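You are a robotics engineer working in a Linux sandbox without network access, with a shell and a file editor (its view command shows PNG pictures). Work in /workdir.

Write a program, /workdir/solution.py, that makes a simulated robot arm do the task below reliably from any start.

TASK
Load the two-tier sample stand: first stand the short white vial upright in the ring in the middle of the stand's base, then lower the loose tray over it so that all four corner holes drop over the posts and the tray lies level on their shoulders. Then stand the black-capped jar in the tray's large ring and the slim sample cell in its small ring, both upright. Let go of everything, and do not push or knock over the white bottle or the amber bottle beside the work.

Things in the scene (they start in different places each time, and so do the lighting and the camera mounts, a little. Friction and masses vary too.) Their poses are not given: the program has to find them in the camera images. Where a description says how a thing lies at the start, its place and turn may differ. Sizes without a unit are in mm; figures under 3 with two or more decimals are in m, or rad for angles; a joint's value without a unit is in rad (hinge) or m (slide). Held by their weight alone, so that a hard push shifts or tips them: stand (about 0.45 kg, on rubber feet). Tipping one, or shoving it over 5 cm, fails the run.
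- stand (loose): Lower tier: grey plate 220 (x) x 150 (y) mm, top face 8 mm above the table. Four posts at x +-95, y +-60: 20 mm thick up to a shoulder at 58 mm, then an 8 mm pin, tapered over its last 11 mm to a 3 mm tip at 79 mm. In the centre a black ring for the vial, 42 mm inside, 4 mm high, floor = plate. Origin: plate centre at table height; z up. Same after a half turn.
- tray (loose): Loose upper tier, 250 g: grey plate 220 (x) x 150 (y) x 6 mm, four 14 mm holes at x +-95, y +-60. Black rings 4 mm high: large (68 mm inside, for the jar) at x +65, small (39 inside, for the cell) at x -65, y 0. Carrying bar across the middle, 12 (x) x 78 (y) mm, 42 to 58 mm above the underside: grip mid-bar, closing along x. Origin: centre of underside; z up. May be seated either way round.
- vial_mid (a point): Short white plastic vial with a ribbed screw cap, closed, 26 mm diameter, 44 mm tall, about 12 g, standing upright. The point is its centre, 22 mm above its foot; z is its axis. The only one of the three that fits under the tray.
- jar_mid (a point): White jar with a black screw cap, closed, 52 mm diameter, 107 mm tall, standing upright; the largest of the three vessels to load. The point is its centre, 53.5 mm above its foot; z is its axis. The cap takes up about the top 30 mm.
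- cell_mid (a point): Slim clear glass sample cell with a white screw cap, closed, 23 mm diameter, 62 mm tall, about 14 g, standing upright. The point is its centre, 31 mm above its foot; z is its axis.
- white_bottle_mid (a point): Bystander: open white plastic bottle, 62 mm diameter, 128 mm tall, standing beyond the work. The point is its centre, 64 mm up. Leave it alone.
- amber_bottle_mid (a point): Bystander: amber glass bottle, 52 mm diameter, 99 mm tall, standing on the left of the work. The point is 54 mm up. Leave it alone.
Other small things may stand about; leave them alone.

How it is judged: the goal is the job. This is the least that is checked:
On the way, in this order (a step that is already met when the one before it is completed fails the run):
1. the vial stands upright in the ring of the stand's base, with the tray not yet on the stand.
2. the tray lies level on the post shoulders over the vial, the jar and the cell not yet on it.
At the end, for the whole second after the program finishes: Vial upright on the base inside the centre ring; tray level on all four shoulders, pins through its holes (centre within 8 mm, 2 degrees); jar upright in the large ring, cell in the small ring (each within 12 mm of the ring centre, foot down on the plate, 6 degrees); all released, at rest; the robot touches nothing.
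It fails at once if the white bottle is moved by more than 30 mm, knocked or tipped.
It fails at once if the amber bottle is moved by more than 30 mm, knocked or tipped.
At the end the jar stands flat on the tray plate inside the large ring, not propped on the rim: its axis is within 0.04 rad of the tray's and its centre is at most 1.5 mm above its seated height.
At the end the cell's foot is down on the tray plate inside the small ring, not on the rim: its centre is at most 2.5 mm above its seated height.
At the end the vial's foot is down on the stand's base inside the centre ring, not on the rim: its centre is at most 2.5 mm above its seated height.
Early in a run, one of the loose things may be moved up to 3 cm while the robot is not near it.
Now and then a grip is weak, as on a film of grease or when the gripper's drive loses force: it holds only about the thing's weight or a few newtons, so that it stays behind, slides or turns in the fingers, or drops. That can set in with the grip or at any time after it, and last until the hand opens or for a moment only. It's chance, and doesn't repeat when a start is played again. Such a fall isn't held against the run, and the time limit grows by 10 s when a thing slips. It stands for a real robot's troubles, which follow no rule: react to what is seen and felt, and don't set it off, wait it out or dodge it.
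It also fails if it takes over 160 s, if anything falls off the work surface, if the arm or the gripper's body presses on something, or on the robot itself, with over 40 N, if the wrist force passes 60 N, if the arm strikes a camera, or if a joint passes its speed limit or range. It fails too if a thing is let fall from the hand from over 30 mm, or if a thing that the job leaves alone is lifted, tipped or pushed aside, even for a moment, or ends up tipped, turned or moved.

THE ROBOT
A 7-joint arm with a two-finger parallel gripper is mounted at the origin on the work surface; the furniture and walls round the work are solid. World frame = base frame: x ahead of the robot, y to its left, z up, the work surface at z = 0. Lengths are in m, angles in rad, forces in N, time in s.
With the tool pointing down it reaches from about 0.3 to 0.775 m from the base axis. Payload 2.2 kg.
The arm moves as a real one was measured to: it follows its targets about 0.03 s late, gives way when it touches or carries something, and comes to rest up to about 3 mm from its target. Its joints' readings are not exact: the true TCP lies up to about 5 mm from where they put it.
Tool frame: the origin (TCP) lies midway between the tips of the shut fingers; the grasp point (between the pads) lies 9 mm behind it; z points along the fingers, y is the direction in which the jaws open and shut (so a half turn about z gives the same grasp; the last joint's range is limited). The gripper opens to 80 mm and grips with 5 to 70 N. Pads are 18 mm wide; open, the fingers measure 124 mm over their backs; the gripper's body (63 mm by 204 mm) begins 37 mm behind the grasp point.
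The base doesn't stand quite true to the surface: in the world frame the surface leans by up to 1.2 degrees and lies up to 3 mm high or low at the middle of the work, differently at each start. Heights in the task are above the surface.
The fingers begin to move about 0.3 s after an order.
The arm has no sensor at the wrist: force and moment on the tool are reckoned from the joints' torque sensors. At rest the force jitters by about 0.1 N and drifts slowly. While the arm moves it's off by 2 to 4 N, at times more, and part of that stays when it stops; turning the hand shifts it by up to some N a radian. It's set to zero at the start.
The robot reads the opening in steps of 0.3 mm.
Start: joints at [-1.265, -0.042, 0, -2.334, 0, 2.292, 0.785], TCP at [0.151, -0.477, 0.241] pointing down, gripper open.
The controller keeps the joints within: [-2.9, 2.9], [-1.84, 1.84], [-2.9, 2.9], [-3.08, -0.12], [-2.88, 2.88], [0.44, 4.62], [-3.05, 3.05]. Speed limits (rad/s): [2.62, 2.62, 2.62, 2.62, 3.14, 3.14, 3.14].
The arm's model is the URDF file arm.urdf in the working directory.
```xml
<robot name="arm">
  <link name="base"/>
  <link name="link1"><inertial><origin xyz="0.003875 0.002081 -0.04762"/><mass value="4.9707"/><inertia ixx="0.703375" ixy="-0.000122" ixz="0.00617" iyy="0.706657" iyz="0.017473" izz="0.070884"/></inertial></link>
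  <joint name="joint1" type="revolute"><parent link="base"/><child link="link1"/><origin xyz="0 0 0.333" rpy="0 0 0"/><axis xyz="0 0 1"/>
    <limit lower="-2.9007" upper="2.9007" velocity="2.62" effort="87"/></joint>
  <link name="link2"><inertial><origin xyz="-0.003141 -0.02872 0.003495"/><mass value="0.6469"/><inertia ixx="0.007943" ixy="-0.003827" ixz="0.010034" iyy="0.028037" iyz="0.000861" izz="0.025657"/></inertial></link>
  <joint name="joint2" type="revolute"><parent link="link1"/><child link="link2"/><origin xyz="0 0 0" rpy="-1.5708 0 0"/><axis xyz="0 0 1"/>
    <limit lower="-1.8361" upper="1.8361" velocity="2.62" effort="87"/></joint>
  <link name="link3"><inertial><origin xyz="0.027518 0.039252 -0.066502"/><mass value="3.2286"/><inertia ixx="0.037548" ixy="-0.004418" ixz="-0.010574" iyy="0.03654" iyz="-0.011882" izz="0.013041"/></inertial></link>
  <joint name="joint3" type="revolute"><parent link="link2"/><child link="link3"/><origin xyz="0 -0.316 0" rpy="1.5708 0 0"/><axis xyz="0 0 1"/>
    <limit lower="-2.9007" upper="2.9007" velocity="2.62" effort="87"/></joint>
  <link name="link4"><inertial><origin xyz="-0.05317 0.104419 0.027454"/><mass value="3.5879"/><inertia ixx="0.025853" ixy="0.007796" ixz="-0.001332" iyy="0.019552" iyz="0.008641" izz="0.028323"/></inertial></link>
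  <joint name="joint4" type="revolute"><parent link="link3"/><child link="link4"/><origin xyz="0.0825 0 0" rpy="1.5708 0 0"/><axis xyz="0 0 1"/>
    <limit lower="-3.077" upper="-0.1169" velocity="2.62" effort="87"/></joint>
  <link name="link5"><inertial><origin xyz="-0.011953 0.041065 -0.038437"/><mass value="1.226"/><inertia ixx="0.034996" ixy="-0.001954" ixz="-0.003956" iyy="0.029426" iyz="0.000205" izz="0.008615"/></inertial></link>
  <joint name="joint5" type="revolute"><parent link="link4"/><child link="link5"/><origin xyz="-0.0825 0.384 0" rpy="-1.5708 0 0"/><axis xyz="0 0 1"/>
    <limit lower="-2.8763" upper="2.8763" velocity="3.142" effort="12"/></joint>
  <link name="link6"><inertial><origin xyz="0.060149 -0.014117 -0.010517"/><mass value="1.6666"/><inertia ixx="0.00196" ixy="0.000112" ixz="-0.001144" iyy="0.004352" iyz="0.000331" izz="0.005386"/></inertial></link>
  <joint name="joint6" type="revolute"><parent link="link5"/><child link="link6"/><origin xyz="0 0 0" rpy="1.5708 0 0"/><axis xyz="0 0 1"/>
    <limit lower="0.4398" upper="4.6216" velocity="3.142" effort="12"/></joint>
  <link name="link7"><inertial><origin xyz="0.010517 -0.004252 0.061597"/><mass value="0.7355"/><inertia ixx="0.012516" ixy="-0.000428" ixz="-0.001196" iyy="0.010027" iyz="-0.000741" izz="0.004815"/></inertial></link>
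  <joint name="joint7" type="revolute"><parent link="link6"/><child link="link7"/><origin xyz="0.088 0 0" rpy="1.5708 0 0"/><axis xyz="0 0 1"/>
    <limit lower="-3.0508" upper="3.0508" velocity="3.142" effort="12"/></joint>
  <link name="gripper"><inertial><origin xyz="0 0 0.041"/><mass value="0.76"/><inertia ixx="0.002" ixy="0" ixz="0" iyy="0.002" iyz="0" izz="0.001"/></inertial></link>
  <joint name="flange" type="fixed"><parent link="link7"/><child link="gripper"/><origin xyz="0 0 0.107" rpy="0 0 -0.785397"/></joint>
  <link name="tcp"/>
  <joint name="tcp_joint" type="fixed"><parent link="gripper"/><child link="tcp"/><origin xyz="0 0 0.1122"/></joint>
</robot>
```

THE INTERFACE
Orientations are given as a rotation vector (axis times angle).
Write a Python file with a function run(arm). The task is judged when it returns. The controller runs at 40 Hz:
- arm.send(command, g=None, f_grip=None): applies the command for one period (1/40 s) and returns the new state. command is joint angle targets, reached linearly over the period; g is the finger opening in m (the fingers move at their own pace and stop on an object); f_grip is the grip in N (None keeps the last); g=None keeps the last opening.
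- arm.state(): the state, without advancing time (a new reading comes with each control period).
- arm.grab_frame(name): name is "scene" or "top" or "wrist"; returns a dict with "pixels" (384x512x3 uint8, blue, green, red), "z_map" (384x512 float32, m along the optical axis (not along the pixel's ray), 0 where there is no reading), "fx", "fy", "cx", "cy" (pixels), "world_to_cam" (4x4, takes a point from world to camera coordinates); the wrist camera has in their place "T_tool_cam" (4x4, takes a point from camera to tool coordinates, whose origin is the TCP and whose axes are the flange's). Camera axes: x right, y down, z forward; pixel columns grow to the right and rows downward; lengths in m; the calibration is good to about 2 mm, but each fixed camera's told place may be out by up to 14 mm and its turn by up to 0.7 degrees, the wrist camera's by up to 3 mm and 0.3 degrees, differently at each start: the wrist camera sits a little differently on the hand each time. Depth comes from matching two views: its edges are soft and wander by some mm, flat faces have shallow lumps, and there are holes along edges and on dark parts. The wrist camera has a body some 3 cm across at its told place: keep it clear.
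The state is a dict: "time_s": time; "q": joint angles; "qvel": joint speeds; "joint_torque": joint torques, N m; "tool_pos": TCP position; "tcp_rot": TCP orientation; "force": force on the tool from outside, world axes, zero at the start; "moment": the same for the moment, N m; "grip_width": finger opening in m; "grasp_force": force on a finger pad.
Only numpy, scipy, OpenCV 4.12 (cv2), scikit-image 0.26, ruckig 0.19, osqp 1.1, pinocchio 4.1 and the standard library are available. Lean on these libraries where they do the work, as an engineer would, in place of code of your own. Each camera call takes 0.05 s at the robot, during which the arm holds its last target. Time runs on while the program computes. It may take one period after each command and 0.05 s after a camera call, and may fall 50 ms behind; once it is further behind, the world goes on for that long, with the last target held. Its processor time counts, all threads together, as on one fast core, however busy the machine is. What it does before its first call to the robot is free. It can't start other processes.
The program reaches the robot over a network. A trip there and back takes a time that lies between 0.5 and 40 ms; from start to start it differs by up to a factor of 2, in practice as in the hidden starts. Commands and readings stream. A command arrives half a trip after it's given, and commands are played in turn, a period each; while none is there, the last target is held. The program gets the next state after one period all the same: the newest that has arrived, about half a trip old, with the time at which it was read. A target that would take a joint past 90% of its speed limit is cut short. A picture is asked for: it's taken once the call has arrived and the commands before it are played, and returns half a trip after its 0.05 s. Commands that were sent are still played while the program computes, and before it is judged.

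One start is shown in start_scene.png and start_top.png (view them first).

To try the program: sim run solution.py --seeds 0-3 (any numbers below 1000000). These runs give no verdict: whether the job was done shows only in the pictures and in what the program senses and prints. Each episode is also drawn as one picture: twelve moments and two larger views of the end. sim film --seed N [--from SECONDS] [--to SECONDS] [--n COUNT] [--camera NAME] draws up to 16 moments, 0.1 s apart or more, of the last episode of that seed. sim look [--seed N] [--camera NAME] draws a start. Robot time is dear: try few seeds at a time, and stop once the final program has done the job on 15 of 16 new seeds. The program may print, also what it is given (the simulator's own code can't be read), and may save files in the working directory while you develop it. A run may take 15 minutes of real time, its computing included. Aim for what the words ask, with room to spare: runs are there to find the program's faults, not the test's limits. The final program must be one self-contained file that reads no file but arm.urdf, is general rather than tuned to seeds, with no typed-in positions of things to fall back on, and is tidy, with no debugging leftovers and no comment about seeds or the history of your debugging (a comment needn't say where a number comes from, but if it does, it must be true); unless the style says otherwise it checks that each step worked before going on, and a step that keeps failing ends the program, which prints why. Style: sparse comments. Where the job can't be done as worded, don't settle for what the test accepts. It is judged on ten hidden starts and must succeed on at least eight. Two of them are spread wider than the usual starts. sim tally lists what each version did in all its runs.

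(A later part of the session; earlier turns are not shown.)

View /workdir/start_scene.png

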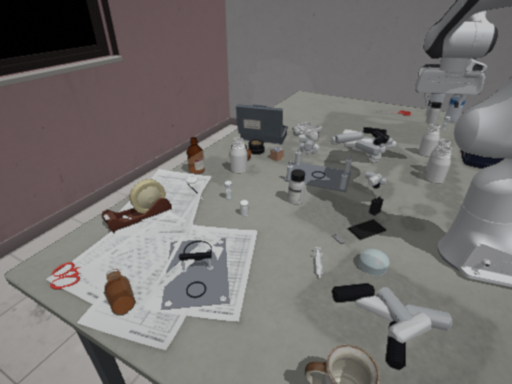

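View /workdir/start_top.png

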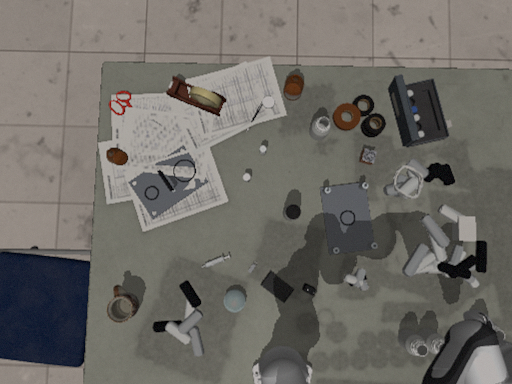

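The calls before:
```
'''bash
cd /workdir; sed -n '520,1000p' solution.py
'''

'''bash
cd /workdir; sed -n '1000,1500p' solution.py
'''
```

```text
GRID_CELL, GRID_ORIGIN, GRID_SHAPE = 0.003, np.array([-0.1, -0.85]), (370, 570)


def cells(points):
    index = ((points[..., :2] - GRID_ORIGIN) / GRID_CELL).astype(int)
    return np.clip(index[..., 0], 0, GRID_SHAPE[0] - 1), np.clip(index[..., 1], 0, GRID_SHAPE[1] - 1)


def height_map(points):
    heights = np.zeros(GRID_SHAPE, np.float32)
    np.maximum.at(heights, cells(points), points[:, 2].astype(np.float32))
    return heights


def grown(heights, margin):
    size = 2 * round(margin / GRID_CELL) + 1
    return cv2.dilate(heights, cv2.getStructuringElement(cv2.MORPH_ELLIPSE, (size, size)))


class Terrain:
    """Height maps of the obstacles, of the plates, and of the clutter that hangs over a plate."""

    MARGINS = (0.004, 0.008, 0.013, 0.020)

    def __init__(self, obstacles, plates, overhang):
        self.obstacles, self.plates, self.overhang = height_map(obstacles), height_map(plates), height_map(overhang)
        self.heights = np.maximum.reduce([self.obstacles, self.plates, self.overhang])

    def room(self, points):
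        """For each set of points, how many of the margins it keeps from the obstacles."""
        where, z = cells(points), points[..., 2]
        room = 0
        for margin in self.MARGINS:
            heights = grown(self.obstacles, margin)[where]
            room = room + np.all((heights == 0) | (z > heights + margin), axis=-1)
        return room * np.all(z > self.plates[where] + 0.001, axis=-1)

    def overlap(self, points):
        """For each set of points, the share of them that reach into the overhang."""
        heights = grown(self.overhang, 0.006)[cells(points)]
        return np.mean((heights > 0) & (points[..., 2] < heights + 0.006), axis=-1)


class Scene:
    """What is known to be on the table."""

    def __init__(self):
        self.points = np.empty((0, 3))
        self.bare = np.zeros(GRID_SHAPE, np.uint8)
        self.clutter = np.zeros(GRID_SHAPE, np.float32)
        self.clutter_labels = np.zeros(GRID_SHAPE, int)
        self.stand = self.tray = self.tray_home = None
        self.vessels = {}

    def absorb(self, view):
        """Drop the points that the view sees through and add its own."""
        new = view.beyond_hand()
        self.bare[cells(new[np.abs(new[:, 2]) < 0.013])] = 1
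        new = new[new[:, 2] > 0.013]
        new = new[cKDTree(new).query(new, 5)[0][:, -1] < 0.008]
        points = np.vstack([new, self.points[~(view.depth_behind(self.points) > 0.008)]])
        voxels = np.floor(points / GRID_CELL).astype(np.int64) @ (1 << 24, 1 << 12, 1)
        self.points = points[np.unique(voxels, return_index=True)[1]]

    def forget(self, mask):
        self.points = self.points[~mask]

    def mark_clutter(self):
        """Remember what is not part of the job, so that a fallen thing stands out from it."""
        other = ~self.on_fixtures(self.points)
        for vessel, T in self.vessels.items():
            other &= vessel_gap(self.points, vessel, T) > 0.035
        self.clutter = grown(height_map(self.points[other]), 0.006)
        self.clutter_labels = cv2.connectedComponents((self.clutter > 0.02).astype(np.uint8))[1]

    def overhangs(self, points):
        """Which points belong to a piece of clutter that reaches in over a plate."""
        labels = self.clutter_labels[cells(points)] * ~self.is_new(points)
        inside = np.zeros(len(points), bool)
        for T in (self.stand, self.tray, self.tray_home):
            if T is not None:
                inside |= over_plate(apply(inv(T), points), -0.003)
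        counts = np.bincount(labels[inside], minlength=labels.max() + 1)
        return (labels > 0) & (counts[labels] >= 10)

    def is_new(self, points):
        return points[..., 2] > self.clutter[cells(points)] + 0.006

    def support(self, points):
        """The height of the table or plate at each point's place."""
        height = np.zeros(points.shape[:-1])
        for T, top in ((self.stand, STAND_TOP), (self.tray, TRAY_TOP)):
            if T is not None:
                local = apply(inv(T), points)
                rise = (top - local[..., 2]) / T[2, 2]
                on_plate = over_plate(local + rise[..., None] * T[2, :3], 0.003) & (rise < 0.008)
                height = np.where(on_plate, np.maximum(height, points[..., 2] + rise), height)
        return height

    def on_fixtures(self, points):
        mask = np.zeros(points.shape[:-1], bool)
        if self.stand is not None:
            mask |= on_stand(points, self.stand)
        if self.tray is not None:
            mask |= on_tray(points, self.tray)
        return mask

    def terrain(self, ignore=lambda points: np.zeros(len(points), bool)):
        posts = [circle(*c, z, r, 16)[0] for c in CORNERS for z, r in ((SHOULDER, 0.010), (PIN_TIP, 0.004))]
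        loose = self.points[~self.on_fixtures(self.points)]
        overhang = self.overhangs(loose)
        obstacles = [loose[~overhang], apply(self.stand, np.vstack(posts))]
        plates = [apply(self.stand, plate_face(STAND_TOP, 0.002))]
        if self.tray is not None:
            obstacles.append(apply(self.tray, box((-0.006, 0.006), (-0.039, 0.039), (BAR_TOP, BAR_TOP), 0.002)))
            plates.append(apply(self.tray, plate_face(TRAY_TOP, 0.002)))
        obstacles = np.vstack(obstacles)
        return Terrain(obstacles[~ignore(obstacles)], np.vstack(plates), loose[overhang])

    def free_spots(self, near, least_gap):
        """Bare places in easy reach, the roomy and close ones first."""
        seen = cv2.morphologyEx(self.bare, cv2.MORPH_CLOSE, np.ones((5, 5), np.uint8))
        gap = cv2.distanceTransform(seen & (self.terrain().heights == 0), cv2.DIST_L2, 3) * GRID_CELL
        xy = np.dstack(np.indices(GRID_SHAPE)) * GRID_CELL + GRID_ORIGIN
        score = (np.minimum(gap, least_gap + 0.04) - 0.1 * np.linalg.norm(xy - near[:2], axis=-1)
                 - np.maximum(np.abs(np.linalg.norm(xy, axis=-1) - 0.52) - 0.08, 0))
        score[gap < least_gap] = -1
        spots = []
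        while len(spots) < 4 and score.max() > -1:
            i, j = np.unravel_index(score.argmax(), GRID_SHAPE)
            spots.append(pose((*xy[i, j], 0)))
            cv2.circle(score, (int(j), int(i)), 20, -1, -1)
        return spots


# ---------------------------------------------------------------- arm

PERIOD = 0.025
JOINT_LOW = np.array([-2.9, -1.84, -2.9, -3.08, -2.88, 0.44, -3.05]) + 0.06
JOINT_HIGH = np.array([2.9, 1.84, 2.9, -0.47, 2.88, 4.62, 3.05]) - 0.06  # the elbow is straight at -0.47
DOWN = pose(rotvec=(np.pi, 0, 0))
GRIP_FORCE = 40.0


def ramp(speed, acceleration):
    """A jerk-limited run from 0 to 1, one value a period."""
    request, trajectory = ruckig.InputParameter(1), ruckig.Trajectory(1)
    request.target_position = [1.0]
    request.max_velocity, request.max_acceleration = [speed], [acceleration]
    request.max_jerk = [acceleration / 0.2]
    ruckig.Ruckig(1).calculate(request, trajectory)
    times = np.linspace(0, trajectory.duration, 2 + int(trajectory.duration / PERIOD))[1:]
    return [trajectory.at_time(t)[0][0] for t in times]


def spin_for(T):
    """The last joint's angle for a tool that points roughly down."""
    return wrap(np.arctan2(T[1, 3], T[0, 3]) - yaw_of(T) + np.pi / 4)


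class Robot:
    def __init__(self, arm):
        self.arm = arm
        self.model = pin.buildModelFromUrdf("arm.urdf")
        self.data = self.model.createData()
        self.tcp = self.model.getFrameId("tcp")
        self.base = np.eye(4)
        self.mount = np.eye(4)
        self.state = arm.state()
        self.q = np.array(self.state["q"])
        self.opening = 0.08
        self.held_width = None
        self.weakened = False
        self.lost_at = None

    def fk(self, q):
        pin.framesForwardKinematics(self.model, self.data, q)
        return self.base @ self.data.oMf[self.tcp].homogeneous

    def target(self):
        return self.fk(self.q)

    def measured(self):
        return self.fk(np.array(self.state["q"]))

    def wrist_shape(self, q):
        """Points on the underside of the wrist and forearm."""
        pin.forwardKinematics(self.model, self.data, q)
        elbow, wrist, last = (apply(self.base, self.data.oMi[i].translation) for i in (4, 6, 7))
        bowl = np.vstack([circle(0, 0, -0.075 * np.cos(a), 0.075 * np.sin(a), 12)[0] for a in (0.3, 0.7, 1.1, 1.5)])
        return np.vstack([centre + bowl for centre in (last, wrist, 0.75 * wrist + 0.25 * elbow)])

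    def ik(self, T, q, posture_gain=0.0):
        goal = inv(self.base) @ T
        for i in range(60):
            J = pin.computeFrameJacobian(self.model, self.data, q, self.tcp, pin.LOCAL_WORLD_ALIGNED)
            now = self.data.oMf[self.tcp]
            error = np.r_[goal[:3, 3] - now.translation, pin.log3(goal[:3, :3] @ now.rotation.T)]
            if np.abs(error).max() < 2e-5:
                return q if np.all((q > JOINT_LOW) & (q < JOINT_HIGH)) else None
            drift = -posture_gain * (i < 15) * q * (0, 0, 1, 0, 0.3, 0, 0)
            step = drift + J.T @ np.linalg.solve(J @ J.T + 1e-4 * np.eye(6), error - J @ drift)
            q = q + step * min(1, 0.3 / np.abs(step).max())
        return None

    def solve(self, T):
        """Elbow-up joints for a tool pose, with some travel left in the last joint, or None."""
        q = self.ik(T, np.array([np.arctan2(T[1, 3], T[0, 3]), 0.3, 0, -2.0, 0, 2.3, spin_for(T)]), 0.5)
        return q if q is not None and abs(q[6]) < 2.85 else None

    def send(self, q):
        self.q = q
        self.feel(self.arm.send(q, g=self.opening, f_grip=GRIP_FORCE))

    def feel(self, state):
        self.state = state
        if self.held_width:
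            self.weakened |= not self.grip_is_firm()
            if self.lost_at is None and self.state["grip_width"] < 0.6 * self.held_width:
                self.lost_at = self.measured()

    def wait(self, seconds):
        for _ in range(round(seconds / PERIOD)):
            self.send(self.q)

    def settle(self):
        still = 0
        for _ in range(30):
            self.send(self.q)
            still = still + 1 if np.abs(self.state["qvel"]).max() < 0.008 else 0
            if still == 4:
                break

    def swing(self, goal):
        """A straight move in joint space."""
        start = self.q
        distance = np.linalg.norm(self.fk(goal)[:3, 3] - self.fk(start)[:3, 3])
        size = max(np.abs((goal - start) * (1, 1, 1, 1, 0.7, 0.7, 0.57)).max(), 2 * distance)
        if size > 1e-4:
            speed, acceleration = (0.6, 1.8) if self.held_width else (1.2, 3.5)
            for s in ramp(speed / size, acceleration / size):
                self.send(start + s * (goal - start))

    def path(self, goal, speed, acceleration):
        start, q = self.target(), self.q
        shift, twist = goal[:3, 3] - start[:3, 3], pin.log3(goal[:3, :3] @ start[:3, :3].T)
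        size = max(np.linalg.norm(shift), 0.2 * np.linalg.norm(twist), 1e-4)
        for s in ramp(speed / size, acceleration / size):
            T = pose(rotvec=s * twist) @ start
            T[:3, 3] = start[:3, 3] + s * shift
            q = self.ik(T, q)
            if q is None:
                raise Failure("a straight move leaves the arm's reach")
            yield q

    def line(self, goal, speed=0.25, acceleration=1.0):
        for q in self.path(goal, speed, acceleration):
            self.send(q)

    def align(self, goal):
        """Take out the error with which the arm rests at `goal`; return that correction."""
        self.settle()
        now = self.measured()
        trim = goal @ inv(now)
        if np.linalg.norm(now[:2, 3] - goal[:2, 3]) > 0.0008 or np.abs(now - goal)[:3, :3].max() > 0.005:
            self.line(trim @ goal)
            self.settle()
        return trim

    def lift(self, distance, speed, acceleration):
        """Go straight up; stop and return False if the grip is felt to weaken."""
        for q in self.path(raised(self.target(), distance), speed, acceleration):
            if self.weakened:
                break
            self.send(q)
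        return not self.weakened

    def lower(self, goal, speed, limit):
        """Move down to `goal`; stop and return True if the upward force rises by `limit`."""
        forces = [self.state["force"][2]]
        for q in self.path(goal, speed, 0.8):
            self.send(q)
            forces.append(self.state["force"][2])
            if np.mean(forces[-2:]) - np.median(forces[-40:]) > limit:
                self.line(at_height(self.target(), self.measured()[2, 3] - 0.0003), 0.05, 2.0)
                return True
            if self.lost_at is not None:
                break
        return False

    def open(self, width):
        self.held_width, self.weakened, self.lost_at = None, False, None
        self.opening = width
        for _ in range(60):
            self.send(self.q)
            if abs(self.state["grip_width"] - width) < 0.002:
                break

    def close(self):
        """Shut the fingers and return the width at which they stop."""
        self.opening = 0.0
        self.wait(0.4)
        widths = []
        while len(widths) < 6 or (np.ptp(widths[-6:]) > 0.0005 and len(widths) < 80):
            self.send(self.q)
            widths.append(self.state["grip_width"])
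        return widths[-1]

    def grip_is_firm(self):
        return self.state["grasp_force"] > 0.7 * GRIP_FORCE

    def snap(self):
        self.settle()
        frame = self.arm.grab_frame("wrist")
        self.feel(self.arm.state())
        return frame, np.array(self.state["q"])

    def view(self, shot=None):
        frame, q = shot or self.snap()
        return View(frame, self.fk(q), self.mount)


# ---------------------------------------------------------------- job

LOOK_HEIGHT, SEARCH_HEIGHT = 0.19, 0.36
ATTEMPTS = 5
BAR_GAP = 0.04
BAR_GRIPS = [turn(a) @ pose((0, 0, BAR_GRIP)) @ DOWN for a in (np.pi / 2, -np.pi / 2)]
YAWS = np.radians(np.arange(0, 360, 10))
RIGHTING_TILT = np.radians(42)
ROLLS = (0, -0.2, 0.2, -0.35, 0.35)
TILTS = (0, -0.27, 0.27, -0.55, 0.55, -0.8, 0.8)

Grasp = namedtuple("Grasp", "pose width gap")


def grip_on(vessel, yaw, tilt, height=None):
    """The tool's pose in the vessel's frame, its jaws across the vessel, by default at the cap."""
    height = vessel.height - vessel.grip_depth + PAD_OFFSET if height is None else height
    return turn(yaw) @ pose((0, 0, height), (0, tilt, 0)) @ DOWN @ pose((0, 0, PAD_OFFSET))


def upright_grips(vessel):
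    """(grip, cost) pairs."""
    return [(grip_on(vessel, yaw, tilt), 8 * abs(tilt)) for yaw in YAWS for tilt in (0, -0.2, 0.2, -0.4)]


def righting_grips(vessel):
    """Slanted grips on a fallen vessel with which it can be stood up."""
    return [(grip_on(vessel, side + roll, sign * RIGHTING_TILT), 4 * abs(roll))
            for side in (0, np.pi) for sign in (1, -1) for roll in ROLLS]


def crosswise_grips(vessel):
    """Grips across a fallen vessel, or somewhat askew, which the closing pads straighten."""
    square = [(grip_on(vessel, side + roll, sign * np.pi / 2 + tilt, height), 4 * abs(roll) + abs(tilt))
              for side in (0, np.pi) for sign in (1, -1) for roll in ROLLS for tilt in TILTS
              for height in (0.012, vessel.height / 2, vessel.height - 0.012)]
    askew = [(grip_on(vessel, side, sign * np.pi / 2 + tilt, vessel.height / 2) @ turn(skew), 1 + 4 * abs(skew))
             for side in (0, np.pi) for sign in (1, -1) for tilt in TILTS[:3] for skew in (-0.5, -0.3, 0.3, 0.5)]
    return square + askew


def end_on_grips(vessel):
    middle, tip = pose((0, 0, vessel.height / 2)), pose((0, 0, PAD_OFFSET))
    return [(middle @ turn(side + tilt) @ pose(rotvec=(0, np.pi / 2, 0)) @ turn(spin) @ tip, abs(tilt))
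            for side in (0, np.pi) for spin in (np.pi / 2, -np.pi / 2) for tilt in TILTS]


def usable_grasps(vessel, T, grips, gap):
    """The tool poses and costs of the grips that come from above with the palm and fingers clear."""
    pads = [(x, y, z) for x in (-0.009, 0.009) for y in (-gap / 2, gap / 2) for z in (0, -0.009, -0.018)]
    hand = np.vstack([box((-0.032, 0.032), (-0.03, 0.03), (-0.046, -0.046), 0.008), pads])
    tips = np.array([(x, y, 0) for x in (-0.009, 0.009) for y in (-gap / 2 - 0.014, gap / 2 + 0.014)])
    ground = apply(T, vessel_shape(vessel))[:, 2].min()
    poses, costs = [], []
    for grip, cost in grips:
        G = T @ grip
        if lean(G, (0, 0, -1)) < 0.9 and vessel_gap(apply(G, hand), vessel, T).min() > 0.002:
            rise = max(0, ground + 0.004 - apply(G, tips)[:, 2].min())
            if rise < 0.007:
                poses.append(raised(G, rise))
                costs.append(cost)
    return poses, np.array(costs)


def squared_up(vessel, held):
    """The pose in the tool frame once the pads have centred and straightened the vessel."""
    axis = held[:3, 2]
    straight = axis * ((0, 1, 0) if abs(axis[1]) > 0.7 else (1, 0, 1))
    pads = pose((0, 0, -PAD_OFFSET))
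    held = pads @ pose(rotvec=Rotation.align_vectors([straight], [axis])[0].as_rotvec()) @ inv(pads) @ held
    return pose((0, -middle_of(vessel, held)[1], 0)) @ held


def is_fallen(T):
    return lean(T) > 0.7


def nearest(poses, T):
    return min(poses, key=lambda other: np.abs(other - T).sum())


def shifted(before, after):
    """Whether a thing has slid or turned in the fingers, from two of its poses in the tool frame."""
    change = after @ inv(before)
    return np.linalg.norm(change[:3, 3]) > 0.004 or np.linalg.norm(pin.log3(change[:3, :3])) > 0.1


class Job:
    def __init__(self, arm):
        self.robot = Robot(arm)
        self.scene = Scene()
        self.cargo = np.empty((0, 3))
        self.gap = 0.08
        self.put_back = None  # undoes a pick for as long as the hand has only gone up

    def run(self):
        self.find_everything()
        self.attempt(self.load, VIAL)
        self.attempt(self.seat_tray)
        self.attempt(self.load, JAR)
        self.attempt(self.load, CELL)
        self.attempt(self.final_check)
        self.note("the stand is loaded")

    def note(self, text):
        print(f"{self.robot.state['time_s']:5.1f} s: {text}")

    def attempt(self, step, *args):
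        for _ in range(ATTEMPTS):
            try:
                return step(*args)
            except Retry as trouble:
                why = trouble
                self.note(why)
        raise Failure(f"{why}, after {ATTEMPTS} attempts")

    # Moving about

    def travel(self, goal):
        """Go to `goal`, or as near above it as the things on the way allow."""
        robot = self.robot
        shape = np.vstack([hand_shape(0.08)[::3], self.cargo])
        heights = grown(self.scene.terrain().heights, 0.03)
        first, start, end = robot.target(), robot.q, robot.solve(goal)
        height = 0.0
        for _ in range(5):
            if start is None or end is None:
                raise Failure("the way is out of the arm's reach")
            needed = []
            for q in np.linspace(start, end, 25):
                T = robot.fk(q)
                points = np.vstack([apply(T, shape), robot.wrist_shape(q)])
                lack = np.max(heights[cells(points)] + 0.012 - points[:, 2])
                if lack > 0:
                    needed.append(max(T[2, 3], height) + lack + 0.005)
            if not needed:
                break
            height = max(needed)
            start = robot.ik(at_height(first, max(height, first[2, 3])), start)
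            end = robot.ik(at_height(goal, max(height, goal[2, 3])), end)
        if self.put_back:
            if not robot.lift(max(height - first[2, 3], 0), 0.25, 0.8):
                self.put_back()
            self.put_back = None
        elif height > first[2, 3]:
            robot.line(at_height(first, height))
        robot.swing(end)

    def sink(self, goal):
        """Move straight to `goal`, feeling the way slowly if that leads in among overhanging clutter."""
        shape = np.vstack([hand_shape(0.08), self.cargo])
        wary = self.scene.terrain().overlap(apply(goal, shape)) > 0
        if self.robot.lower(goal, *((0.04, 6) if wary else (0.25, 12))):
            self.robot.line(raised(self.robot.target(), 0.02))
            raise Failure("something is in the hand's way")

    def go_to(self, goal):
        self.travel(goal)
        self.sink(goal)
```

```text
        self.sink(goal)

    def choose(self, poses, shape, terrain, costs=0.0):
        """The reachable tool pose with the most room and the least turning, or None."""
        if not poses:
            return None
        robot = self.robot
        points = np.array([apply(T, shape) for T in poses])
        room, overlap = terrain.room(points), terrain.overlap(points)
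        turning = np.abs(np.array([spin_for(T) for T in poses]) - robot.q[6])
        scores = np.array([-np.inf, 0, 3, 4.5, 5.5])[room] - costs - 0.3 * turning - 2 * (overlap > 0) - 20 * overlap
        for i in np.argsort(-scores)[:np.count_nonzero(room)]:
            high = robot.solve(raised(poses[i], 0.1))
            low = None if high is None else robot.ik(poses[i], high)
            if low is not None and terrain.room(robot.wrist_shape(low)):
                return poses[i]
        return None

    def hover(self, position, height):
        """Hold the hand over a place, pointing down, and look."""
        robot = self.robot
        reach = np.linalg.norm(position[:2])
        over = pose((*position[:2] * np.clip(reach, 0.35, 0.72) / reach, height))
        poses = [over @ turn(yaw_of(robot.target()) + yaw) @ DOWN for yaw in YAWS]
        poses.sort(key=lambda T: abs(spin_for(T) - robot.q[6]))
        self.go_to(next((T for T in poses if robot.solve(T) is not None), poses[0]))
        return self.look()

    def look(self):
        view = self.robot.view()
        self.scene.absorb(view)
        return view

    def sweep(self):
        """Pictures of all the table that lies in reach ahead."""
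        for bearing, pitch in ((-0.5, 0.38), (-0.3, 0.1), (0.0, 0.38), (0.2, 0.1), (0.55, 0.38), (0.7, 0.1)):
            self.robot.swing(self.robot.solve(turn(bearing) @ pose((0.61, 0, 0.43), (0, -pitch, 0)) @ DOWN))
            yield self.robot.snap()

    def search(self, position):
        """Views from high above a place and then of the whole table."""
        yield self.hover(position, SEARCH_HEIGHT)
        for shot in self.sweep():
            view = self.robot.view(shot)
            self.scene.absorb(view)
            yield view

    # Finding things

    def find_everything(self):
        robot, scene = self.robot, self.scene
        shots = list(self.sweep())
        views = [robot.view(shot) for shot in shots]
        robot.mount = mount_correction(views[0])
        robot.base = inv(table_frame(views))
        views = [robot.view(shot) for shot in shots]
        for view in views:
            scene.absorb(view)

        def best(found, name):
            if top_scorer(found) is None:
                raise Failure(f"the {name} is nowhere to be seen")
            return top_scorer(found)[1]

        scene.stand = best([find_stand(v, v.aim(0), 0.33) for v in views], "stand")
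        scene.tray = best([find_tray_on(v, pose(v.aim(TRAY_TOP)), 0.33) for v in views], "tray")
        for vessel in (VIAL, JAR, CELL):
            scene.vessels[vessel] = best([c for v in views for c in find_upright(v, vessel, self.heights_in(v))],
                                         vessel.name)
        scene.mark_clutter()

    def heights_in(self, view):
        """Heights above the table or plate, zero on the hand, the fixtures and the clutter."""
        scene, points = self.scene, view.points
        loose = ~view.hand & scene.is_new(points) & ~scene.on_fixtures(points)
        return (points[..., 2] - scene.support(points)) * loose

    def track_stand(self, view, need_posts=True):
        stand = self.scene.stand
        found = find_stand(view, stand[:3, 3], 0.09)
        if not found and not need_posts:
            found = find_stand(view, stand[:3, 3], 0.09, yaw_of(stand))
        if found:
            self.scene.stand = found[1]
        return bool(found)

    def track_tray(self, view, need_both_rings=True):
        tray = self.scene.tray
        found = find_tray_on(view, tray @ pose((0, 0, TRAY_TOP)), 0.16)
        if not found and not need_both_rings:
            found = fit_tray(view, tray, 0.18)
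        if found:
            self.scene.tray = found[1]
        return bool(found)

    def track_seat(self, view, vessel):
        return self.track_stand(view, False) if vessel is VIAL else self.track_tray(view, False)

    def sight(self, view, vessel, reach):
        """Update the vessel's pose if the view shows it within `reach` of where it was."""
        scene = self.scene
        heights = self.heights_in(view)
        known = middle_of(vessel, scene.vessels[vessel])[:2]
        for finder in (find_upright, find_fallen):
            found = top_scorer([(score, T) for score, T in finder(view, vessel, heights)
                                if np.linalg.norm(middle_of(vessel, T)[:2] - known) < reach])
            if found:
                break
        else:
            return False
        T = found[1]
        if not is_fallen(T):
            points = view.points[view.solid & (heights > 0.012)]
            leaning = refine_vessel(points[vessel_gap(points, vessel, T) < 0.006], vessel, T)[0]
            # A foot on a ring's rim leans by the ring's height over the foot's width.
            T = leaning if lean(leaning) > 0.6 * RING_MID / vessel.radius else T
        scene.vessels[vessel] = T
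        return True

    def locate(self, vessel):
        """Find the vessel and end up looking down on it."""
        scene = self.scene
        for _ in range(3):
            T = scene.vessels[vessel]
            grasp = None if is_fallen(T) else self.plan_grasp(vessel)
            height = max(LOOK_HEIGHT, T[2, 3] + vessel.height + 0.085)
            if grasp is None:
                view = self.hover(middle_of(vessel, T), height)
            else:
                self.go_to(at_height(grasp.pose, height))
                view = self.look()
            if self.near_stand(T):
                self.track_seat(view, vessel)
            if self.sight(view, vessel, 0.05):
                return
            self.hunt(vessel)
        raise Failure(f"the {vessel.name} can't be made out from close by")

    def hunt(self, vessel):
        for view in self.search(middle_of(vessel, self.scene.vessels[vessel])):
            self.track_seat(view, vessel)
            if self.sight(view, vessel, np.inf):
                return
        raise Failure(f"the {vessel.name} is nowhere to be seen")

    def locate_tray(self, position):
        scene = self.scene
        for view in self.search(position):
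            points = view.beyond_hand(3)
            points = points[(points[:, 2] > 0.011) & scene.is_new(points) & ~on_stand(points, scene.stand)]
            found = top_scorer([find_tray_on(view, pose(view.aim(TRAY_TOP)), 0.3), find_tray_among(view, points)])
            if found:
                scene.tray = found[1]
                return
        raise Failure("the tray is nowhere to be seen")

    def near_stand(self, T, margin=0.04):
        return over_plate(apply(inv(self.scene.stand), T[:3, 3]), margin)

    # Taking and letting go

    def take(self, grasp, above, name):
        """Come down on a thing from the pose `above`, grip it and return the tool's pose."""
        robot = self.robot
        self.gap = robot.opening = grasp.gap
        self.travel(above)
        robot.open(grasp.gap)
        self.sink(above)
        if robot.lower(robot.align(above) @ grasp.pose, 0.07, 8) and robot.measured()[2, 3] > grasp.pose[2, 3] + 0.005:
            robot.line(above)
            raise Retry(f"the hand met something on its way to the {name}")
        if not 0.7 * grasp.width < robot.close() < grasp.width + 0.012 or not robot.grip_is_firm():
            self.let_go()
            robot.line(above)
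            raise Retry(f"the fingers have no good hold on the {name}")
        robot.held_width = robot.state["grip_width"]
        return robot.measured()

    def let_go(self):
        self.robot.open(self.gap)
        self.cargo, self.put_back = np.empty((0, 3)), None

    def touch_down(self, place, above, limit):
        """Lower the load until it rests; return how far above `place` that is."""
        robot = self.robot
        start = raised(place, np.clip(robot.target()[2, 3] - place[2, 3], 0, above))
        self.sink(start)
        goal, gaps = robot.align(start) @ raised(place, -0.007), [np.inf]
        # The force reading wanders, so an early stop counts only if the load will go no further.
        for _ in range(4):
            stopped = robot.lower(goal, 0.018, limit)
            gaps.append(robot.measured()[2, 3] - place[2, 3])
            if not stopped or gaps[-1] < 0.002 or gaps[-2] - gaps[-1] < 0.0007:
                break
        return gaps[-1]

    # The vessels

    def seat_of(self, vessel):
        if vessel is VIAL:
            return pose(apply(self.scene.stand, np.array([0, 0, STAND_TOP])))
        return pose(apply(self.scene.tray, np.array([vessel.ring_x, 0, TRAY_TOP])))

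    def in_ring(self, vessel):
        T = self.scene.vessels[vessel]
        offset = (T - self.seat_of(vessel))[:3, 3]
        return lean(T) < 0.01 and np.linalg.norm(offset[:2]) < 0.0075 and abs(offset[2]) < 0.003

    def plan_grasp(self, vessel):
        T, width = self.scene.vessels[vessel], 2 * vessel.cap_radius
        kinds = [(upright_grips, width)]
        if is_fallen(T):
            kinds = [(righting_grips, width), (crosswise_grips, width), (end_on_grips, vessel.height)]
        terrain = self.scene.terrain(lambda points: vessel_gap(points, vessel, T) < 0.007)
        for slack in (0.024, 0.012):
            for grips, width in kinds:
                if width < 0.07:
                    gap = min(max(width, 2 * vessel.radius) + slack, 0.08)
                    poses, costs = usable_grasps(vessel, T, grips(vessel), gap)
                    best = self.choose(poses, hand_shape(gap), terrain, costs)
                    if best is not None:
                        return Grasp(best, width, gap)
        return None

    def check_held(self, vessel):
        """If the vessel has left the fingers, look for it and start the step again."""
        robot = self.robot
        if robot.lost_at is not None:
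            self.scene.vessels[vessel] = at_height(pose(robot.lost_at[:3, 3]), 0)
            self.let_go()
            self.note(f"the {vessel.name} slipped out of the fingers")
            self.hunt(vessel)
            raise Retry(f"found the {vessel.name} again, " + ("fallen" if is_fallen(self.scene.vessels[vessel]) else "upright"))

    def see_held(self, vessel, held):
        view = self.robot.view()
        self.check_held(vessel)
        bottom = apply(view.tool @ held, vessel_shape(vessel))[:, 2].min()
        held = measure_held(view, vessel, held, bottom - 0.018)
        self.cargo = apply(held, vessel_shape(vessel))
        return view, held

    def pick(self, vessel):
        """Lift the vessel a little and return its pose in the tool frame."""
        robot, scene = self.robot, self.scene
        T, grasp = scene.vessels[vessel], self.plan_grasp(vessel)
        if grasp is None:
            self.hunt(vessel)
            raise Retry(f"there is no room to grasp the {vessel.name}")
        top = apply(T, vessel_shape(vessel))[:, 2].max()
        expected = squared_up(vessel, inv(self.take(grasp, at_height(grasp.pose, top + 0.02), vessel.name)) @ T)
        scene.forget(vessel_gap(scene.points, vessel, T) < 0.010)
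        held = expected

        def put_back():
            self.set_down(vessel, grasp.pose if is_fallen(T) else grasp.pose @ expected @ inv(held), held)
            scene.vessels[vessel] = T
            raise Retry(f"the grip on the {vessel.name} was weak, so it was put back")

        if robot.lift(0.03, 0.1, 0.4):
            held = self.see_held(vessel, expected)[1]
        if robot.weakened or (shifted(expected, held) and not is_fallen(T)):
            put_back()
        self.put_back = put_back
        return held

    def set_down(self, vessel, place, held):
        robot = self.robot
        self.touch_down(place, 0.014, 3.5)
        self.check_held(vessel)
        T = robot.measured() @ held
        self.scene.vessels[vessel] = T if is_fallen(T) else pose(T[:3, 3])
        self.let_go()
        robot.line(raised(robot.target(), 0.05))

    def plan_place(self, vessel, held, seats):
        poses = [seat @ turn(yaw) @ inv(held) for seat in seats for yaw in YAWS]
        costs = np.repeat(0.3 * np.arange(len(seats)), len(YAWS))
        return self.choose(poses, hand_shape(self.gap), self.scene.terrain(), costs)

    def put_aside(self, vessel, held):
        """Stand the vessel on a free spot or, if the grip doesn't allow that, lay it where one can."""
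        spots = self.scene.free_spots(self.robot.target()[:3, 3], vessel.height / 2 + 0.025)
        place = self.plan_place(vessel, held, spots) if lean(held, (0, 0, -1)) < RIGHTING_TILT + 0.15 else None
        place = self.plan_lay_down(vessel, held, spots) if place is None else place
        if place is None:
            raise Failure(f"there is nowhere to put the {vessel.name} down")
        self.go_to(raised(place, 0.04))
        now = self.see_held(vessel, held)[1]
        self.set_down(vessel, place @ held @ inv(now), now)

    def plan_lay_down(self, vessel, held, spots):
        terrain, shape, gap = self.scene.terrain(), hand_shape(self.gap), 2 * vessel.radius + 0.024
        for spot in spots:
            bearing = np.arctan2(spot[1, 3], spot[0, 3])
            for angle in bearing + np.radians([0, 45, -45, 90, -90, 135, -135]):
                T = lying(vessel, spot[:3, 3] + (0, 0, vessel.radius), turn(angle)[:3, 0])
                poses = [T @ turn(roll) @ inv(held) for roll in np.radians(np.arange(0, 360, 3))]
                steepest = min(poses, key=lambda G: G[2, 2])
                rise = max(0, 0.003 - apply(steepest, shape)[:, 2].min())
                place = self.choose([raised(steepest, rise)], shape, terrain)
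                poses, costs = usable_grasps(vessel, T, righting_grips(vessel), gap)
                if place is not None and self.choose(poses, hand_shape(gap), terrain, costs) is not None:
                    return place
        return None

    def put_in_ring(self, vessel, held):
        place = self.plan_place(vessel, held, [self.seat_of(vessel)])
        if place is not None:
            seat = self.seat_of(vessel)
            self.go_to(raised(place, 0.085 if vessel is VIAL else 0.07))
            view, now = self.see_held(vessel, held)
            if self.track_seat(view, vessel):
                place = self.seat_of(vessel) @ inv(seat) @ place @ held @ inv(now)
                place = self.choose([place], hand_shape(self.gap), self.scene.terrain())
            else:
                place = None
            held = now
        if place is None:
            self.put_aside(vessel, held)
            self.track_seat(self.hover(self.seat_of(vessel)[:3, 3], SEARCH_HEIGHT), vessel)
            raise Retry(f"the way to the {vessel.name}'s ring was not clear")
        self.robot.line(raised(place, self.robot.target()[2, 3] - place[2, 3]))
        self.set_down(vessel, place, held)

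    def load(self, vessel):
        self.robot.opening = 2 * vessel.radius + 0.024
        self.locate(vessel)
        for _ in range(3):
            if is_fallen(self.scene.vessels[vessel]):
                self.note(f"standing the {vessel.name} up")
                self.put_aside(vessel, self.pick(vessel))
                self.locate(vessel)
        if not self.in_ring(vessel) and not is_fallen(self.scene.vessels[vessel]):
            self.put_in_ring(vessel, self.pick(vessel))
            self.locate(vessel)
        if not self.in_ring(vessel):
            raise Retry(f"the {vessel.name} is not standing in its ring")
        offset = 1000 * (self.scene.vessels[vessel] - self.seat_of(vessel))[:3, 3]
        self.note(f"the {vessel.name} stands {np.hypot(*offset[:2]):.1f} mm from its ring's centre")

    # The tray

    def seats(self):
        return [self.scene.stand @ turn(a) @ pose((0, 0, SHOULDER)) for a in (0, np.pi)]

    def is_seated(self):
        tray = self.scene.tray
        error = inv(nearest(self.seats(), tray)) @ tray
        return np.linalg.norm(error[:2, 3]) < 0.009 and abs(error[2, 3]) < 0.003 and lean(error) < 0.025

    def check_tray_held(self):
        robot = self.robot
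        if robot.lost_at is not None:
            position = robot.lost_at[:3, 3]
            self.let_go()
            self.note("the tray slipped out of the fingers")
            self.locate_tray(position)
            raise Retry("found the tray again")

    def see_held_tray(self, held):
        view = self.robot.view()
        self.check_tray_held()
        points = view.cloud(3)
        local = apply(inv(view.tool @ held), points)
        found = find_tray_among(view, points[over_plate(local) & (np.abs(local[:, 2]) < 0.02 + np.abs(local[:, 1]) / 2)])
        if found:
            held = inv(view.tool) @ found[1]
        self.cargo = apply(held, plate_face(0, 0.012))
        return held

    def plan_tray_grasp(self):
        tray = self.scene.tray
        return self.choose([tray @ grip for grip in BAR_GRIPS], hand_shape(BAR_GAP),
                           self.scene.terrain(lambda points: on_tray(points, tray)))

    def pick_tray(self):
        """Lift the tray a little and return its pose in the tool frame."""
        robot, scene = self.robot, self.scene
        grasp = self.plan_tray_grasp()
        if grasp is None:
            view = self.hover(scene.tray[:3, 3], scene.tray[2, 3] + LOOK_HEIGHT)
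        else:
            self.go_to(grasp @ pose((0, 0, BAR_GRIP - LOOK_HEIGHT)))
            view = self.look()
        grasp = self.plan_tray_grasp() if self.track_tray(view) else None
        if grasp is None:
            self.locate_tray(scene.tray[:3, 3])
            raise Retry("no clear way to the tray's bar was seen")
        tray = scene.tray
        if not self.on_the_stand(tray) and lean(tray) < 0.02:
            scene.tray_home = tray
        expected = inv(self.take(Grasp(grasp, 0.012, BAR_GAP), grasp @ pose((0, 0, -0.035)), "tray")) @ tray
        scene.forget(on_tray(scene.points, tray))
        scene.tray = None

        def put_back():
            self.touch_down(grasp, 0.02, 5.5)
            self.release_tray(tray)
            raise Retry("the grip on the tray was weak, so it was put back")

        held = self.see_held_tray(expected) if robot.lift(0.03, 0.1, 0.4) else expected
        if robot.weakened or shifted(expected, held):
            put_back()
        self.put_back = put_back
        return held

    def release_tray(self, tray):
        self.check_tray_held()
        self.scene.tray = tray
        self.let_go()
        self.robot.line(raised(self.robot.target(), 0.05))

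    def on_the_stand(self, tray):
        outline = apply(inv(self.scene.stand) @ tray, plate_outline(0)[0])
        return over_plate(outline, -0.003).any() or self.near_stand(tray, 0)

    def return_tray(self, held):
        """Put the tray where it last lay flat on the table."""
        poses = [self.scene.tray_home @ turn(a) @ inv(held) for a in (0, np.pi)]
        place = self.choose(poses, np.vstack([hand_shape(BAR_GAP), self.cargo + (0, 0, -0.012)]), self.scene.terrain())
        if place is None:
            raise Failure("there is nowhere to put the tray down")
        self.go_to(raised(place, 0.03))
        self.check_tray_held()
        self.touch_down(place, 0.014, 6)
        self.release_tray(place @ held)

    def seat_tray(self):
        robot, scene = self.robot, self.scene
        robot.opening = BAR_GAP
        if self.is_seated():
            return
        if self.on_the_stand(scene.tray):
            self.return_tray(self.pick_tray())

        # The stand is measured with the hand turned as it will be over it, so the camera's error cancels.
        over = self.choose([self.seats()[0] @ grip for grip in BAR_GRIPS], hand_shape(BAR_GAP), scene.terrain())
        if over is not None:
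            self.go_to(at_height(over, LOOK_HEIGHT))
            view = self.look()
        if over is None or not self.track_stand(view):
            self.track_stand(self.hover(scene.stand[:3, 3], SEARCH_HEIGHT))
            raise Retry("no clear way to the stand's posts was seen")
        if not (self.sight(view, VIAL, 0.05) and self.in_ring(VIAL)):
            self.attempt(self.load, VIAL)
            raise Retry("the vial had left its ring")

        held = self.pick_tray()
        self.go_to(raised(nearest([seat @ inv(held) for seat in self.seats()], over), 0.045))
        held = self.see_held_tray(held)
        place = nearest([seat @ inv(held) for seat in self.seats()], over)
        short = self.touch_down(place, 0.03, 5.5)
        if short > 0.005 and robot.lost_at is None:
            robot.line(raised(place, 0.045))
            self.return_tray(self.see_held_tray(held))
            raise Retry("the tray caught on the pins")
        self.release_tray(place @ held)

        robot.line(at_height(robot.target(), LOOK_HEIGHT + SHOULDER))
        if not self.track_tray(self.look()):
            self.locate_tray(scene.stand[:3, 3])
        if not self.is_seated():
            raise Retry("the tray is not lying on the shoulders")
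        self.note("the tray lies on the shoulders")

    def final_check(self):
        view = self.hover(self.scene.tray[:3, 3], SEARCH_HEIGHT)
        self.track_tray(view)
        for vessel in (JAR, CELL):
            if not (self.sight(view, vessel, 0.02) and self.in_ring(vessel)):
                self.attempt(self.load, vessel)
        if not self.is_seated():
            raise Retry("the tray no longer seems to lie on the shoulders")


def run(arm):
    try:
        Job(arm).run()
    except Failure as why:
        print(f"Stopped: {why}.")
```

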